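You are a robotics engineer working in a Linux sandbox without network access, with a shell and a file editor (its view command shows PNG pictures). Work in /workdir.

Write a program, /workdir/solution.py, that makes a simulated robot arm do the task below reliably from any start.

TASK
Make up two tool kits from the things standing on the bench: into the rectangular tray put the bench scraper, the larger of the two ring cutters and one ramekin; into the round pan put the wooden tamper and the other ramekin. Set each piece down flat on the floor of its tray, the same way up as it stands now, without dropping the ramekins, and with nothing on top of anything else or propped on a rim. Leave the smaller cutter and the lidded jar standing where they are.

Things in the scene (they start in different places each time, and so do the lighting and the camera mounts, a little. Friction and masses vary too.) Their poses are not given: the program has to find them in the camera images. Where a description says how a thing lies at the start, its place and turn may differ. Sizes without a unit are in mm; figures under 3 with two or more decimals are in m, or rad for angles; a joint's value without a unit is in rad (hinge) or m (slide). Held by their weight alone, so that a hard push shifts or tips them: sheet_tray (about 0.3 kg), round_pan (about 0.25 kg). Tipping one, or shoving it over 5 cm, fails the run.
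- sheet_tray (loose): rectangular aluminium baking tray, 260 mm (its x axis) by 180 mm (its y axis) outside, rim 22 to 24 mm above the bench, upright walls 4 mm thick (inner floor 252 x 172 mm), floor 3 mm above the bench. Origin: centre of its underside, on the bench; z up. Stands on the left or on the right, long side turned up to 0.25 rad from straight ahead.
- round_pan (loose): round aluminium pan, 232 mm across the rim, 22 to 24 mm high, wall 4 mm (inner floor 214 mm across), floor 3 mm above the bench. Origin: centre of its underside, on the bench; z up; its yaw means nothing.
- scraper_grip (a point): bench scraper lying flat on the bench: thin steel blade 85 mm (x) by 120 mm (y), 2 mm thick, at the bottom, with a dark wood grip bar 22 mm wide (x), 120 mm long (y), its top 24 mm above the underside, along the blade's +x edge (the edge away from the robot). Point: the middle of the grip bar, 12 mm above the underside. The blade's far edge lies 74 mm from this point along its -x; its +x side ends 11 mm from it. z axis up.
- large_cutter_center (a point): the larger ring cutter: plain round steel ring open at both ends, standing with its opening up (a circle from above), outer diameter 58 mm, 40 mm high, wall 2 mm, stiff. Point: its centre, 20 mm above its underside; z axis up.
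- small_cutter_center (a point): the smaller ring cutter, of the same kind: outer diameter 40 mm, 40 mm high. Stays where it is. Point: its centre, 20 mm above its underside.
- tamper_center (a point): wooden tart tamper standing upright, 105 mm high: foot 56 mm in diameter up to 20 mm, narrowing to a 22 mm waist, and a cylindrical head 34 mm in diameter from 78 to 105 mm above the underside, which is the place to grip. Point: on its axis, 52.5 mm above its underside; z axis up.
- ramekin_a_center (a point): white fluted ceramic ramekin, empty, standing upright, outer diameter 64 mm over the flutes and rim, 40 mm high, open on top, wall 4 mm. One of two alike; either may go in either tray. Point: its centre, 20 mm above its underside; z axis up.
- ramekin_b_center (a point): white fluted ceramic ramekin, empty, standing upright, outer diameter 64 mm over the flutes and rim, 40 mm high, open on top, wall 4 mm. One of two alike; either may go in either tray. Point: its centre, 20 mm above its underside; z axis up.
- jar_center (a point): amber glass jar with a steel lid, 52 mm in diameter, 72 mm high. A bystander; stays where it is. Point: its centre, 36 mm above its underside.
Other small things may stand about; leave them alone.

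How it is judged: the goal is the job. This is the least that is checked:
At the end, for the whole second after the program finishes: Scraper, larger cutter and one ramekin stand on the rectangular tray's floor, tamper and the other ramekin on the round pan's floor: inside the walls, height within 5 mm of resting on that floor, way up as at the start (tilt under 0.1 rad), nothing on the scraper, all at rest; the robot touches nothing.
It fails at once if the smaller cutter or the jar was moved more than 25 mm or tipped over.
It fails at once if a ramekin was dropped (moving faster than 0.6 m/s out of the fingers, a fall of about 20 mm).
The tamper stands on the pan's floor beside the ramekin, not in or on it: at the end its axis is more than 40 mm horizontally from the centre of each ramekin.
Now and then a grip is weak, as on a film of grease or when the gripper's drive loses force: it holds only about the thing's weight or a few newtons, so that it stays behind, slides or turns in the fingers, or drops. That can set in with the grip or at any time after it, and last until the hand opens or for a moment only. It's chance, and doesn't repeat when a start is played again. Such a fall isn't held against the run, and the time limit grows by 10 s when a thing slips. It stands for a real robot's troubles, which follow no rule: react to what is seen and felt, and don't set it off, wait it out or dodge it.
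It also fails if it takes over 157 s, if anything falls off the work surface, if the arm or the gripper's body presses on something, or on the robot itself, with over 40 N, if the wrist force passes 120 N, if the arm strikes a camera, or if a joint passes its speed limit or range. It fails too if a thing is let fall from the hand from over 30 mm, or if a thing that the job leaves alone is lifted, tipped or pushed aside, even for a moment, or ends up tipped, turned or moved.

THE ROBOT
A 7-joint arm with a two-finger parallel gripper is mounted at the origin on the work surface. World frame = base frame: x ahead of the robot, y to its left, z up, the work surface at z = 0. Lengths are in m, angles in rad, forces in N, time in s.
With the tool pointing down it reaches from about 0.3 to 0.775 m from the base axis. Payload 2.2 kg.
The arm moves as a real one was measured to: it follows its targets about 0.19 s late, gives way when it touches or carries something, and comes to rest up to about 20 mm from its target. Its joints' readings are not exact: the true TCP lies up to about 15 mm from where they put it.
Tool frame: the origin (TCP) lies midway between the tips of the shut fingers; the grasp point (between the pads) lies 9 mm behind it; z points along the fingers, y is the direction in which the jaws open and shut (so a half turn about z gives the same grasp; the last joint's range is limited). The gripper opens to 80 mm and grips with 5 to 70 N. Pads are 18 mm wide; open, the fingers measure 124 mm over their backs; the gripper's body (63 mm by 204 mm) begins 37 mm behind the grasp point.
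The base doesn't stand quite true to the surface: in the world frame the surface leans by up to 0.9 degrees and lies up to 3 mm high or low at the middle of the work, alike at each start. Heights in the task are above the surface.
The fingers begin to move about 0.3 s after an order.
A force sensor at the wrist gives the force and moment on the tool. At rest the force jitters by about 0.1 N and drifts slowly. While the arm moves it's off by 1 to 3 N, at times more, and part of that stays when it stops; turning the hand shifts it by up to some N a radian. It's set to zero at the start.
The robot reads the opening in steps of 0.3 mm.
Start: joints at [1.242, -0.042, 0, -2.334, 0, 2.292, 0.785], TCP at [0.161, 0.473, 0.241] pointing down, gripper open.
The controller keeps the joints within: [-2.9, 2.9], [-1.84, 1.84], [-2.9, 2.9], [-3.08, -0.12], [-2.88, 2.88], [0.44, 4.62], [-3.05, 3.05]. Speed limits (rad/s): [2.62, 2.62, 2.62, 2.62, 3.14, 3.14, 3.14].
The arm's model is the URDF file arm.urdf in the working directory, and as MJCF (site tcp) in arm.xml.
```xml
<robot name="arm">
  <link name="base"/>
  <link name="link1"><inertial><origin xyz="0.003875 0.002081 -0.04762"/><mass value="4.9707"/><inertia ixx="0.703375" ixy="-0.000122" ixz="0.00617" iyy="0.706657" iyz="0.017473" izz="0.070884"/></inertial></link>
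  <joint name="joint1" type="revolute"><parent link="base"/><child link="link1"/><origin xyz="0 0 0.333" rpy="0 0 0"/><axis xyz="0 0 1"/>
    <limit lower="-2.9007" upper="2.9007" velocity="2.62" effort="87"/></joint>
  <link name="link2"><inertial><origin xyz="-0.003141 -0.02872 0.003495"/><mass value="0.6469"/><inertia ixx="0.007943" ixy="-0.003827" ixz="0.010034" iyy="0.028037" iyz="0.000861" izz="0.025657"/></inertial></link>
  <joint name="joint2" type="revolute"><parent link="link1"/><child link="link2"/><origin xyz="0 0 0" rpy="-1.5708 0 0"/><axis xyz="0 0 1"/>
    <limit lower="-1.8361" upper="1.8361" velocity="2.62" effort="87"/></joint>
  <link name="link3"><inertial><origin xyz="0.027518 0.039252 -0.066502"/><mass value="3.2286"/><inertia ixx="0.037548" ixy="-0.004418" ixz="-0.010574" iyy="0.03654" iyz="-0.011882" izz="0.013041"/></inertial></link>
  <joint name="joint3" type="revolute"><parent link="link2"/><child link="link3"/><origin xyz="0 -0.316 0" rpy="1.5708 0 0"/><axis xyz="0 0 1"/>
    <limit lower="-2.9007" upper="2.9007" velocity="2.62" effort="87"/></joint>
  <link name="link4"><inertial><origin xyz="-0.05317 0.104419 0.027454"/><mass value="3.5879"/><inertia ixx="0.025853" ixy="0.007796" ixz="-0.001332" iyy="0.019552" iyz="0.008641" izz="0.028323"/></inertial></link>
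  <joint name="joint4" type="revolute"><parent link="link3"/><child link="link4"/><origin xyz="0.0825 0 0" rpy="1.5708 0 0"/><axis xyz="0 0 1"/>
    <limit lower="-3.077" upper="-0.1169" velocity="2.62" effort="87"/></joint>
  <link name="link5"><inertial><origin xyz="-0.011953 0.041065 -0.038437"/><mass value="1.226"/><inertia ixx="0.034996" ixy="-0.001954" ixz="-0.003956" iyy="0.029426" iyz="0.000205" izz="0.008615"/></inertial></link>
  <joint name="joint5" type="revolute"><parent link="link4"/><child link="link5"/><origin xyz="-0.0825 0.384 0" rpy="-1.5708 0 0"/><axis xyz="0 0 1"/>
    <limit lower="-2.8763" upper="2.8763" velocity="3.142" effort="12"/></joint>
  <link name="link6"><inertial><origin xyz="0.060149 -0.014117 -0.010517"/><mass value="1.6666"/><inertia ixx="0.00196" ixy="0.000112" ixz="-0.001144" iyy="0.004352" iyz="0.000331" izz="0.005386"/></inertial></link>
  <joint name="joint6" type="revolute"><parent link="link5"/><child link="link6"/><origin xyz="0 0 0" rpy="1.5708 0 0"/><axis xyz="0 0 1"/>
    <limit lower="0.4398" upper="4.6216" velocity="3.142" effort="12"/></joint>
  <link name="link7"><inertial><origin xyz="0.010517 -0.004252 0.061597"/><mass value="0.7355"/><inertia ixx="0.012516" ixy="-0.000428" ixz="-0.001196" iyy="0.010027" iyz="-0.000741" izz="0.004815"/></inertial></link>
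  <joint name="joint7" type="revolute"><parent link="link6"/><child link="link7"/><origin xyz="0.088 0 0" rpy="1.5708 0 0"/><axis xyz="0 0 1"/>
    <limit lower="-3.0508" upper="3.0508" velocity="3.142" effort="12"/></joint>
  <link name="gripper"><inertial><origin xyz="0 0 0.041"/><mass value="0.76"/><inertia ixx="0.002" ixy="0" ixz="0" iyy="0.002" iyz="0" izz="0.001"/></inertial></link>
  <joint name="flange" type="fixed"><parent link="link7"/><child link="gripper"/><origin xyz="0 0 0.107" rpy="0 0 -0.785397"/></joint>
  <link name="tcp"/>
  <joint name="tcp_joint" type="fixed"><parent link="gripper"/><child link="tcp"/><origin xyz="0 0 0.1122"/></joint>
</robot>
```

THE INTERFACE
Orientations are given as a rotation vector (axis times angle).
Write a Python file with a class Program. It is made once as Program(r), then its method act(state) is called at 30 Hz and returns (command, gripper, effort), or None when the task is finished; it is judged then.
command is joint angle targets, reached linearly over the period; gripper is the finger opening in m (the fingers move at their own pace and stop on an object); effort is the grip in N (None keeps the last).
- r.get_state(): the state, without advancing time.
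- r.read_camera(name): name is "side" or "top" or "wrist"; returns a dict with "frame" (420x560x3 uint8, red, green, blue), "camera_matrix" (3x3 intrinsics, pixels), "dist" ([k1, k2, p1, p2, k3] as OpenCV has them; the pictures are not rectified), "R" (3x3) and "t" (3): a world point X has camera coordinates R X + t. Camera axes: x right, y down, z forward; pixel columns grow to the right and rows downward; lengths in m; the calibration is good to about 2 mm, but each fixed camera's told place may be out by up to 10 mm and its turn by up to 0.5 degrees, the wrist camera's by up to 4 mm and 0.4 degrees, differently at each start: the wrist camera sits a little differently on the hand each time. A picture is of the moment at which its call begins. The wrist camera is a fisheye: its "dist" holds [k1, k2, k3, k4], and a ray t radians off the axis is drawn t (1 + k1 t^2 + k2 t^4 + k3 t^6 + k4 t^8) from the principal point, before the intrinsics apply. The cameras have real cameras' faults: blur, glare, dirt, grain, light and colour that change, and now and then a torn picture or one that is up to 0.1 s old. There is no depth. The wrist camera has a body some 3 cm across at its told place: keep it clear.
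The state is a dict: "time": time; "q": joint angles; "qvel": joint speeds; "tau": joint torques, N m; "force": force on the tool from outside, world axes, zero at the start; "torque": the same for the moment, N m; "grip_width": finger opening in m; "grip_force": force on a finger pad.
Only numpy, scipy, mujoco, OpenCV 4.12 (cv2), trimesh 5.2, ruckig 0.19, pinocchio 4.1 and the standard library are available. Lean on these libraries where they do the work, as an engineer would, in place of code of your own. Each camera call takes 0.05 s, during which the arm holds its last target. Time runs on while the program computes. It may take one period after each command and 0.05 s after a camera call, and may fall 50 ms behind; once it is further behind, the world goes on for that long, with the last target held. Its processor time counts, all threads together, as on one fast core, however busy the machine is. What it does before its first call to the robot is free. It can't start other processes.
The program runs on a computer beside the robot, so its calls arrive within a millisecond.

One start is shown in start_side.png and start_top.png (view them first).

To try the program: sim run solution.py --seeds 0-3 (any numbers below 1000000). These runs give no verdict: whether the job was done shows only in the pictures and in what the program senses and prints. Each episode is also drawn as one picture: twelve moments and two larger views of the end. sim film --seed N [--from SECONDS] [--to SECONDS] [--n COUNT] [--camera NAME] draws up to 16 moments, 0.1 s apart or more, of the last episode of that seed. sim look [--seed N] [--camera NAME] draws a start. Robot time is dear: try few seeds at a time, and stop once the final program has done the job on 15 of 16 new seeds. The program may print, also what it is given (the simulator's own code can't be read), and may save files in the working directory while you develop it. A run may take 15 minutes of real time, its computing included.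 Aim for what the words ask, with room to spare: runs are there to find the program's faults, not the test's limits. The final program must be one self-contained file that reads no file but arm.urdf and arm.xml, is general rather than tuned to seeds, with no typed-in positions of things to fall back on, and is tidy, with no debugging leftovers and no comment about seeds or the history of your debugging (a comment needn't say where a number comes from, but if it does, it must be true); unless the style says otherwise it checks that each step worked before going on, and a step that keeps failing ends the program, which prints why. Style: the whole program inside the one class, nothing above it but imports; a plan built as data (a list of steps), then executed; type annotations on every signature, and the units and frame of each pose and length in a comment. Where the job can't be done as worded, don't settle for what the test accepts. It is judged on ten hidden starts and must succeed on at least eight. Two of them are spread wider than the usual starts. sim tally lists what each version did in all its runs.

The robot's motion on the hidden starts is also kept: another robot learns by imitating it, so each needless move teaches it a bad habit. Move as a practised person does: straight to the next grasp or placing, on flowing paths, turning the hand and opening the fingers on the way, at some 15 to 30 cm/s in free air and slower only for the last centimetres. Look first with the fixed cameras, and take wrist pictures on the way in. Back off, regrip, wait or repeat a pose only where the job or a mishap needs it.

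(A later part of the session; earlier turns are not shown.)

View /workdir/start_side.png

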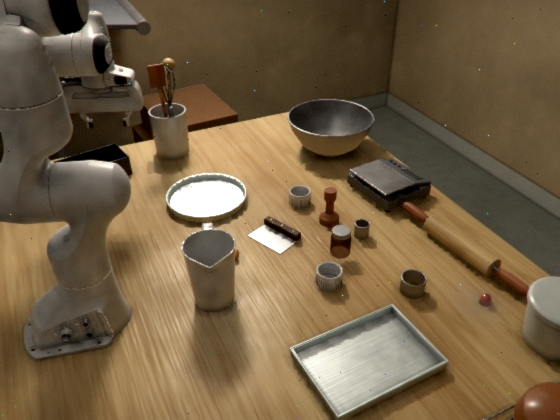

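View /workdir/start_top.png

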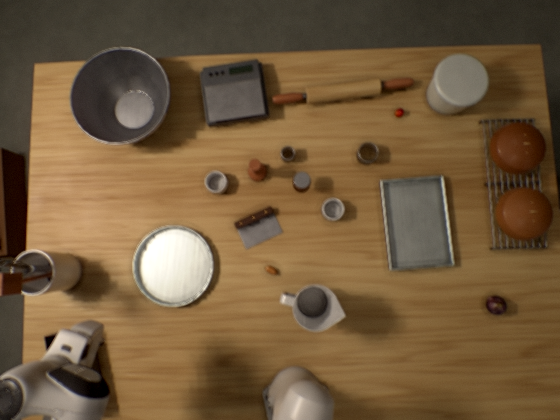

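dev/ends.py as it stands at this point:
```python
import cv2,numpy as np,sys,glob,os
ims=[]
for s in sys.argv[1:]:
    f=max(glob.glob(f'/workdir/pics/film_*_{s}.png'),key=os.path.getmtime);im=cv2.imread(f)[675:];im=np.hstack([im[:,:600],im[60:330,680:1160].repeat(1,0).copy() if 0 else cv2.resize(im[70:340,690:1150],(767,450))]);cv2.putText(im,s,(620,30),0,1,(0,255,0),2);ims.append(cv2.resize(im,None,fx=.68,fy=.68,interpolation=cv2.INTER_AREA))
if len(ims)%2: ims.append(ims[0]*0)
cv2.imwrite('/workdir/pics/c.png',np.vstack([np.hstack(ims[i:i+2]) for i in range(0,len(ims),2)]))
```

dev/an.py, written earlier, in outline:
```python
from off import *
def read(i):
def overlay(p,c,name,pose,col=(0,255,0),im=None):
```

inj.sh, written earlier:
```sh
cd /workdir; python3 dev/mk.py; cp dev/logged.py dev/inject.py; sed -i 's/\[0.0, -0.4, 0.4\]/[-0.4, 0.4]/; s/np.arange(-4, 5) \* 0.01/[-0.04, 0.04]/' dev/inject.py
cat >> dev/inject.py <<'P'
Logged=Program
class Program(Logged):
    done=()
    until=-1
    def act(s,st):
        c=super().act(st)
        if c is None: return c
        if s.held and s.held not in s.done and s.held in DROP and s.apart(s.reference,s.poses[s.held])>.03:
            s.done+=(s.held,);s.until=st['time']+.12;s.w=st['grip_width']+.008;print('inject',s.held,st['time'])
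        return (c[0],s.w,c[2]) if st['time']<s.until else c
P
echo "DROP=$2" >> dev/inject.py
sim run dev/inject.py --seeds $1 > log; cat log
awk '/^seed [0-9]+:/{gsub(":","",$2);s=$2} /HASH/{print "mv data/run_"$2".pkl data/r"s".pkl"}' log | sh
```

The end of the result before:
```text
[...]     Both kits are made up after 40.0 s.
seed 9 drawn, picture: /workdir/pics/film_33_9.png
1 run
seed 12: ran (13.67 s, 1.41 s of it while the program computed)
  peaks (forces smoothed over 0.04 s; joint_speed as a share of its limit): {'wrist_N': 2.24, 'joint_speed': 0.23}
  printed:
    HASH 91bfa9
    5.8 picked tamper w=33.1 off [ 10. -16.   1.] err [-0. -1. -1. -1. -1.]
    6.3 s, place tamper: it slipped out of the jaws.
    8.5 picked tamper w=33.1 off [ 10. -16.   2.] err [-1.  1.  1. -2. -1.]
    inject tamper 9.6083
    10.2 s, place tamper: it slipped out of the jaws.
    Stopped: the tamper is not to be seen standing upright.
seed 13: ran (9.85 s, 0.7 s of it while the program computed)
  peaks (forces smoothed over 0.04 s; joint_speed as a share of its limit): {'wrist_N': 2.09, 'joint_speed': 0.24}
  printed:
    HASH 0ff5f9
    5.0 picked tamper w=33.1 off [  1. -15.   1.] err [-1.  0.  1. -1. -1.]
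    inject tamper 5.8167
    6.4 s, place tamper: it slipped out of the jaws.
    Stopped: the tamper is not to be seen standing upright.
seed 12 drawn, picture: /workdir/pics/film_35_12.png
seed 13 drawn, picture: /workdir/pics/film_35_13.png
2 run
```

```bash
cd /workdir/dev; python3 ends.py 9 12 13 8 10 11; sim film --seed 12 --from 9.7 --to 12.5 --n 12; sim film --seed 9 --from 32 --to 40 --n 8
```

View /workdir/pics/c.png

```text
picture: /workdir/dev/pics/part_0_12.png
picture: /workdir/dev/pics/part_1_9.png
```

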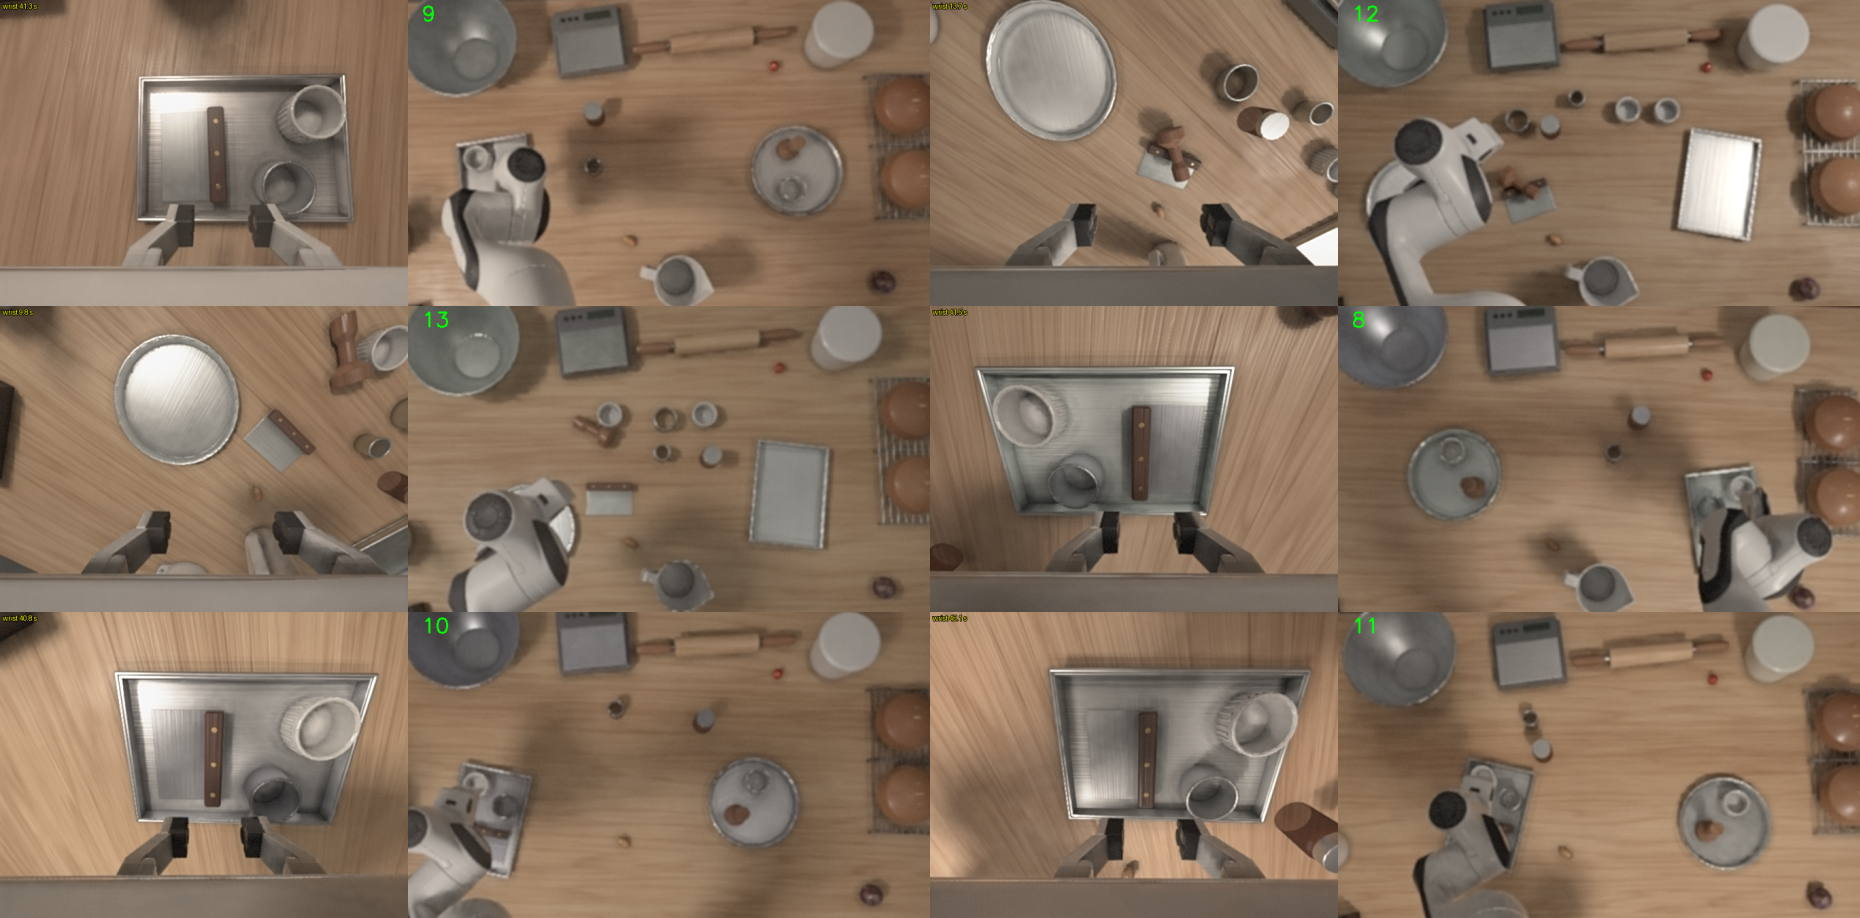

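```bash
cd /workdir/dev; cat > dips.py <<'E'
from an import *
for i in sys.argv[1:]:
    T=[l for l in read(i) if l[0]=='tick'];h=None;weak=False
    for l in T:
        if l[6]!=h: h=l[6];t0=l[1]['time'];z0=l[4][2];weak=False
        if h and l[5] and l[5][2]>10:
            w=l[1]['grip_force']<25
            if w and not weak: print(i,h,'at +%.2f s, dz %.0f mm F %.1f'%(l[1]['time']-t0,(l[4][2]-z0)*1e3,l[1]['grip_force']))
            weak=w
E
python3 dips.py 0 1 2 3 4 5 6 7 8 9 10 11 12;  sh inj.sh 14-15 "('large cutter','ramekin 1','ramekin 2','scraper')"; python3 ends.py 14 15
```

View /workdir/pics/c.png

```text
5 ramekin 2 at +0.13 s, dz 0 mm F 12.6
10 tamper at +4.45 s, dz 17 mm F 24.8
11 ramekin 1 at +0.13 s, dz 0 mm F 19.6
11 ramekin 1 at +0.20 s, dz 1 mm F 19.7
12 tamper at +0.13 s, dz 0 mm F 14.7
12 tamper at +1.40 s, dz 109 mm F 0.0
seed 14: ran (62.15 s, 0.4 s of it while the program computed)
  peaks (forces smoothed over 0.04 s; joint_speed as a share of its limit): {'wrist_N': 10.71, 'joint_speed': 0.54}
  printed:
    HASH 42bd34
    4.5 picked tamper w=33.1 off [ 10. -18.   1.] err [ 0. -1.  0.  3. -1.]
    8.2 down eff 35 F 4.5 w=33.1 off [  2. -21.   1.] err [ 1.  1.  0. -2.  1.]
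          seen-slot [ 0. -1.  0.  0.]
    11.4 picked ramekin 1 w=60.4 off [  5. -19.   1.] err [-0.  1.  0.  6. -1.]
    inject ramekin 1 11.8583
    12.5 s, place ramekin 1: it slipped out of the jaws.
    15.6 picked ramekin 1 w=59.9 off [ 10. -36.  17.] err [-1.  0. -1. -1. -2.]
    18.5 down eff 35 F 11.0 w=59.9 off [  5. -20.   2.] err [-0. -1. -3.  0.  0.]
          seen-slot [ 0. -5.  0.  0.]
    22.6 picked ramekin 2 w=60.2 off [ 12. -19.   2.] err [-0.  1.  1. -0. -1.]
    23.0 s, place ramekin 2: it slipped out of the jaws.
    25.1 picked ramekin 2 w=59.9 off [ 12. -19.   3.] err [-1. -1.  2. -1. -1.]
    inject ramekin 2 25.9917
    26.6 s, place ramekin 2: it slipped out of the jaws.
    30.4 s, pick ramekin 2: the jaws stopped at 12 mm.
    33.9 picked ramekin 2 w=62.0 off [ -6.  -9. -10.] err [-2.  1.  2. -2.  1.]
    37.3 down eff 5 F 10.3 w=62.5 off [ 12.  -9. -10.] err [ 1.  1. 10.  1.  2.]
          seen-slot [ 1. -2.  0.  0.]
    40.6 picked large cutter w=56.7 off [ 12. -16.   5.] err [-0.  0.  1. -2. -1.]
    inject large cutter 41.1583
    41.8 s, place large cutter: it slipped out of the jaws.
    44.3 picked large cutter w=58.0 off [ 7. -3.  7.] err [-0. -1.  1. -3. -0.]
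    47.0 down eff 35 F 4.4 w=58.0 off [21. -5. -0.] err [ 0. -1.  8.  3.  1.]
          seen-slot [5. 4. 0. 0.]
    51.1 picked scraper w=22.0 off [ 12. -19.  -3.] err [-1.  1.  1.  0.  2.]
    inject scraper 51.1417
    51.8 s, place scraper: it slipped out of the jaws.
    55.5 picked scraper w=22.0 off [ 20.  -7. -13.] err [-1. -0.  1.  0.  1.]
    59.5 down eff 35 F 1.9 w=22.0 off [ 21. -12.   8.] err [ 1.  1. -7.  0.  4.]
          seen-slot [ 3.  3.  0. 40.]
    Both kits are made up after 60.8 s.
seed 15: stopped at 67.67 s: the program stopped with an error, or used up its computing time (67.67 s, 0.58 s of it while the program computed)
  peaks (forces smoothed over 0.04 s; joint_speed as a share of its limit): {'wrist_N': 21.53, 'joint_speed': 0.37}
  printed:
    Traceback (most recent call last):
      File "/workdir/dev/inject.py", line 167, in run
        yield from actions[step.action](step)
      File "/workdir/dev/inject.py", line 990, in pick
        yield from super().pick(step);print('%.1f picked %s w=%.1f off'%(s.clock,step.piece,s.state['grip_width']*1000),(s.offset*1000).round(0),'err',((s.hand_pose()-s.target)*1000).round(0))
        ^^^^^^^^^^^^^^^^^^^^^^^^^^^^^
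      File "/workdir/dev/inject.py", line 195, in pick
        raise self.Mishap(f"the jaws stopped at {widths[-1] * 1000:.0f} mm")
    program.Base.Mishap: the jaws stopped at 4 mm
    
    During handling of the above exception, another exception occurred:
    
    Traceback (most recent call last):
      File "/workdir/dev/inject.py", line 1000, in act
        c=super().act(st)
      File "/workdir/dev/inject.py", line 984, in act
        c=super().act(st);s.put('tick',st,s.reference.copy(),s.target.copy(),s.hand_pose(),c,s.held);return c
      File "/workdir/dev/inject.py", line 141, in act
        next(self.script)
        ~~~~^^^^^^^^^^^^^
      File "/workdir/dev/inject.py", line 173, in run
        yield from self.recover(step.piece)
      File "/workdir/dev/inject.py", line 335, in recover
        pose = self.search(piece)
      File "/workdir/dev/inject.py", line 700, in search
        wrist, side, kind = self.look("wrist"), self.look("side"), self.kind(piece)
                                                ~~~~~~~~~^^^^^^^^
      File "/workdir/dev/inject.py", line 601, in look
        pictures = [self.robot.read_camera(camera) for _ in range(shots)]
                    ~~~~~~~~~~~~~~~~~~~~~~^^^^^^^^
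      File "/workdir/dev/inject.py", line 978, in read_camera
        s.o.put('pic',n,st,c);return c
        ~~~~~~~^^^^^^^^^^^^^^
      File "/workdir/dev/inject.py", line 982, in put
        def put(s,*a): pickle.dump(a,s.f);s.f.flush()
                       ~~~~~~~~~~~^^^^^^^
    OSError: [Errno 27] File too large
    HASH 5bc2b6
    4.9 picked tamper w=33.1 off [ 7. -8.  4.] err [-0.  0.  0.  7. -1.]
    8.9 down eff 35 F 22.3 w=33.1 off [10. -6.  4.] err [-0.  1.  2.  0. -0.]
          seen-slot [1. 1. 0. 0.]
    12.8 picked ramekin 1 w=60.7 off [ 10. -10.   5.] err [-0. -1. -0.  1. -1.]
    inject ramekin 1 13.8083
    14.4 s, place ramekin 1: it slipped out of the jaws.
    18.8 picked ramekin 2 w=62.0 off [  9. -12.   5.] err [-0. -1.  0.  5. -1.]
    inject ramekin 2 19.325
    20.0 s, place ramekin 2: it slipped out of the jaws.
    22.9 picked ramekin 2 w=62.0 off [  9. -12.   5.] err [-1. -0.  0. -1. -1.]
    26.4 down eff 35 F 2.4 w=60.2 off [  3. -17.   5.] err [ 0.  0. -1. -2.  0.]
          seen-slot [ 3. -0.  0.  0.]
    31.0 picked large cutter w=57.5 off [  0. -16.   6.] err [-1. -1.  0.  2.  0.]
    inject large cutter 31.775
    32.4 s, place large cutter: it slipped out of the jaws.
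    36.8 picked large cutter w=58.0 off [ 6. -4. -3.] err [-1. -0.  0. -0.  0.]
    40.3 down eff 35 F 11.8 w=58.0 off [  6. -15.   4.] err [ 0.  1.  3. -3.  0.]
          seen-slot [2. 2. 0. 0.]
    45.0 picked scraper w=26.2 off [ 8. -0.  1.] err [ -1.   0.   1. 287. -15.]
    inject scraper 45.0417
    45.7 s, place scraper: it slipped out of the jaws.
    48.8 picked scraper w=26.0 off [  6. -15.   8.] err [ -1.   0.   0. 255. -14.]
    53.5 down eff 35 F 2.0 w=26.0 off [ 9. -8.  7.] err [ 0. -0.  4. -2.  2.]
    54.5 s, place scraper: it does not stand on the floor of the tray.
    59.3 s, pick ramekin 1: the jaws stopped at 28 mm.
    64.4 s, pick ramekin 1: the jaws stopped at 4 mm.
seed 14 drawn, picture: /workdir/pics/film_37_14.png
seed 15 drawn, picture: /workdir/pics/film_37_15.png
2 run
```

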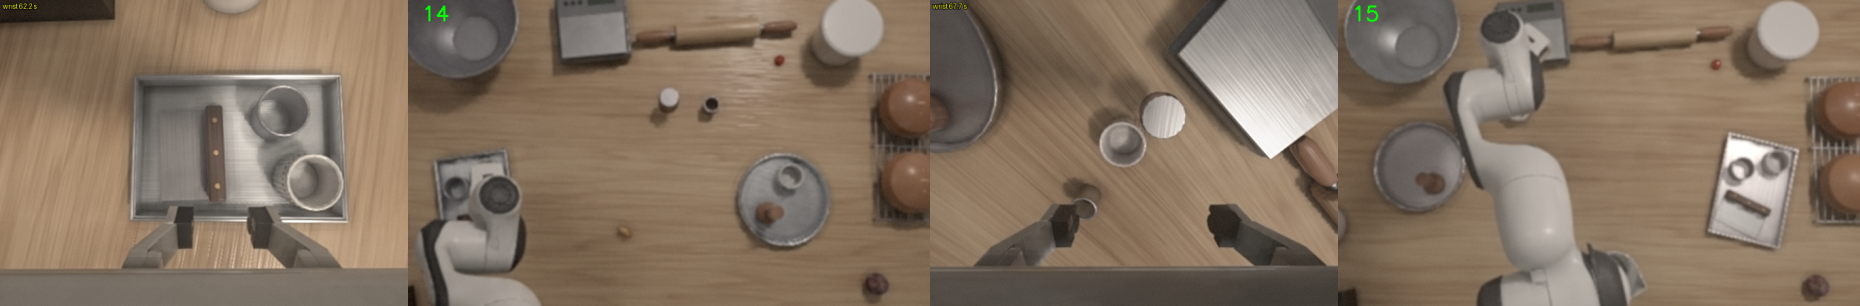

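```bash
cd /workdir/dev; python3 - <<'E'
from an import *
L=read(15)
for l in L:
    if l[0]=='tick' and (44.9<l[1]['time']<45.0 or 53.4<l[1]['time']<53.45): print(l[1]['q'],l[2],l[4])
    if l[0]=='plan': print({k:(v*1000).round() for k,v in l[1].items() if k in('ramekin 1','jar','scraper')})
E
python3 an.py 15 14.4 16.5 v;python3 an.py 15 54 68 v | cut -c1-100
```

View /workdir/pics/b.png

```text
15.09 ramekin 1 0.006 [640.5 112.7   1.9   0. ] 0.34 [0.622 0.263 0.136]
15.09 ramekin 1 0.006 [631.7  92.7 -12.5   0. ] 0.36 [0.622 0.263 0.136]
15.09 ramekin 1 0.006 [598.8 187.1  10.5   0. ] 0.26 [0.622 0.263 0.136]
15.09 ramekin 1 0.006 [530.4 171.   -0.1   0. ] 0.28 [0.622 0.263 0.136]
15.09 ramekin 1 0.006 [486.7  90.6 -13.4   0. ] 0.27 [0.622 0.263 0.136]
15.09 ramekin 1 0.006 [463.6 173.2   6.5   0. ] 0.22 [0.622 0.263 0.136]
15.82 ramekin 1 0.006 [644.5 120.2   4.7   0. ] 0.48 [0.62  0.26  0.206]
15.82 ramekin 1 0.006 [643.4 118.    4.4   0. ] 0.46 [0.62  0.26  0.206]
15.82 ramekin 1 0.006 [464.  157.   23.5   0. ] 0.34 [0.62  0.26  0.206]
15.82 ramekin 1 0.006 [538.4 178.7  24.2   0. ] 0.29 [0.62  0.26  0.206]
15.82 ramekin 1 0.006 [644.7 120.4   6.6   0. ] 0.48 [0.62  0.26  0.206]
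15.82 ramekin 1 0.006 [497.8 204.2 -10.9   0. ] 0.23 [0.62  0.26  0.206]
54.25 scraper 0.012 [ 438.6 -417.3   14.1 -222. ] 0.17 [ 0.456 -0.381  0.046]
54.33 scraper 0.012 [ 434.4 -408.6   14.1 -189.6] 0.21 [ 0.455 -0.381  0.059]
54.42 scraper 0.012 [ 433.6 -407.3   14.1 -234. ] 0.24 [ 0.454 -0.382  0.071]
54.50 scraper 0.012 [ 434.3 -408.8   14.1 -182.4] 0.25 [ 0.454 -0.382  0.081]
54.67 scraper 0.006 [ 598.6 -503.5    5.9 -200.4] 0.42 [ 0.454 -0.38   0.087]
54.67 scraper 0.006 [ 441.8 -416.     2.7 -430.8] 0.55 [ 0.454 -0.38   0.087]
54.67 scraper 0.006 [ 404.2 -441.5    6.8 -220.8] 0.36 [ 0.454 -0.38   0.087]
54.67 scraper 0.006 [ 580.5 -376.9   11.6 -213.6] 0.36 [ 0.454 -0.38   0.087]
54.67 scraper 0.006 [ 405.7 -421.1    1.9 -210. ] 0.33 [ 0.454 -0.38   0.087]
54.67 scraper 0.006 [ 617.9 -420.4    5.  -231.6] 0.41 [ 0.454 -0.38   0.087]
56.88 ramekin 1 0.033 [646.6 113.7  24.3   0. ] 0.57 [0.602 0.027 0.11 ]
57.07 ramekin 1 0.033 [643.8 123.1   9.9   0. ] 0.48 [0.616 0.069 0.11 ]
57.25 ramekin 1 0.033 [646.2 129.    8.4   0. ] 0.42 [0.628 0.102 0.115]
57.43 ramekin 1 0.033 [647.4 126.9  10.5   0. ] 0.44 [0.637 0.119 0.114]
57.62 ramekin 1 0.012 [643.5 123.9  -8.8   0. ] 0.42 [0.642 0.118 0.103]
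57.80 ramekin 1 0.033 [642.7 122.5 -11.4   0. ] 0.44 [0.645 0.119 0.101]
60.17 ramekin 1 0.006 [699.7 190.8   6.    0. ] 0.70 [0.645 0.124 0.062]
60.17 ramekin 1 0.006 [608.9  70.9  -8.    0. ] 0.33 [0.645 0.124 0.062]
60.17 ramekin 1 0.006 [641.1 173.3   0.6   0. ] 0.44 [0.645 0.124 0.062]
60.17 ramekin 1 0.006 [639.6 183.1   0.8   0. ] 0.30 [0.645 0.124 0.062]
60.17 ramekin 1 0.006 [574.3 182.9  -6.9   0. ] 0.29 [0.645 0.124 0.062]
60.17 ramekin 1 0.006 [605.2  -1.4 -12.4   0. ] 0.27 [0.645 0.124 0.062]
60.62 ramekin 1 0.033 [705.4 190.8   0.    0. ] 0.74 [0.643 0.123 0.079]
60.80 ramekin 1 0.033 [706.3 190.7 -10.8   0. ] 0.83 [0.643 0.123 0.101]
60.98 ramekin 1 0.033 [704.8 186.4 -13.2   0. ] 0.83 [0.648 0.13  0.105]
61.17 ramekin 1 0.033 [701.5 175.9 -11.1   0. ] 0.80 [0.661 0.145 0.106]
61.35 ramekin 1 0.033 [699.2 165.  -10.2   0. ] 0.73 [0.676 0.161 0.107]
61.53 ramekin 1 0.033 [696.6 155.2 -10.2   0. ] 0.77 [0.689 0.173 0.106]
61.72 ramekin 1 0.033 [694.5 149.4  -9.    0. ] 0.73 [0.7   0.181 0.101]
61.90 ramekin 1 0.033 [693.8 151.5  -9.3   0. ] 0.74 [0.7   0.176 0.1  ]
62.08 ramekin 1 0.012 [694.7 157.3 -11.5   0. ] 0.78 [0.699 0.163 0.104]
62.27 ramekin 1 0.033 [695.5 161.8  -9.3   0. ] 0.78 [0.696 0.152 0.1  ]
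62.45 ramekin 1 0.033 [696.2 162.1  -7.2   0. ] 0.76 [0.694 0.151 0.096]
66.58 ramekin 1 0.006 [664.3 167.6 -13.9   0. ] 0.46 [0.696 0.163 0.047]
66.58 ramekin 1 0.006 [674.8 180.2 -37.    0. ] 0.32 [0.696 0.163 0.047]
66.58 ramekin 1 0.006 [661.3  12.4 -40.1   0. ] 0.23 [0.696 0.163 0.047]
66.58 ramekin 1 0.006 [740.1 149.1  -4.9   0. ] 0.28 [0.696 0.163 0.047]
66.58 ramekin 1 0.006 [672.3 176.3  -3.4   0. ] 0.47 [0.696 0.163 0.047]
66.58 ramekin 1 0.006 [663.3   0.6 -45.8   0. ] 0.24 [0.696 0.163 0.047]
Traceback (most recent call last):
  File "<stdin>", line 1, in <module>
  File "/workdir/dev/an.py", line 1, in <module>
    from off import *
  File "/workdir/dev/off.py", line 2, in <module>
    from u import *
ModuleNotFoundError: No module named 'u'
```

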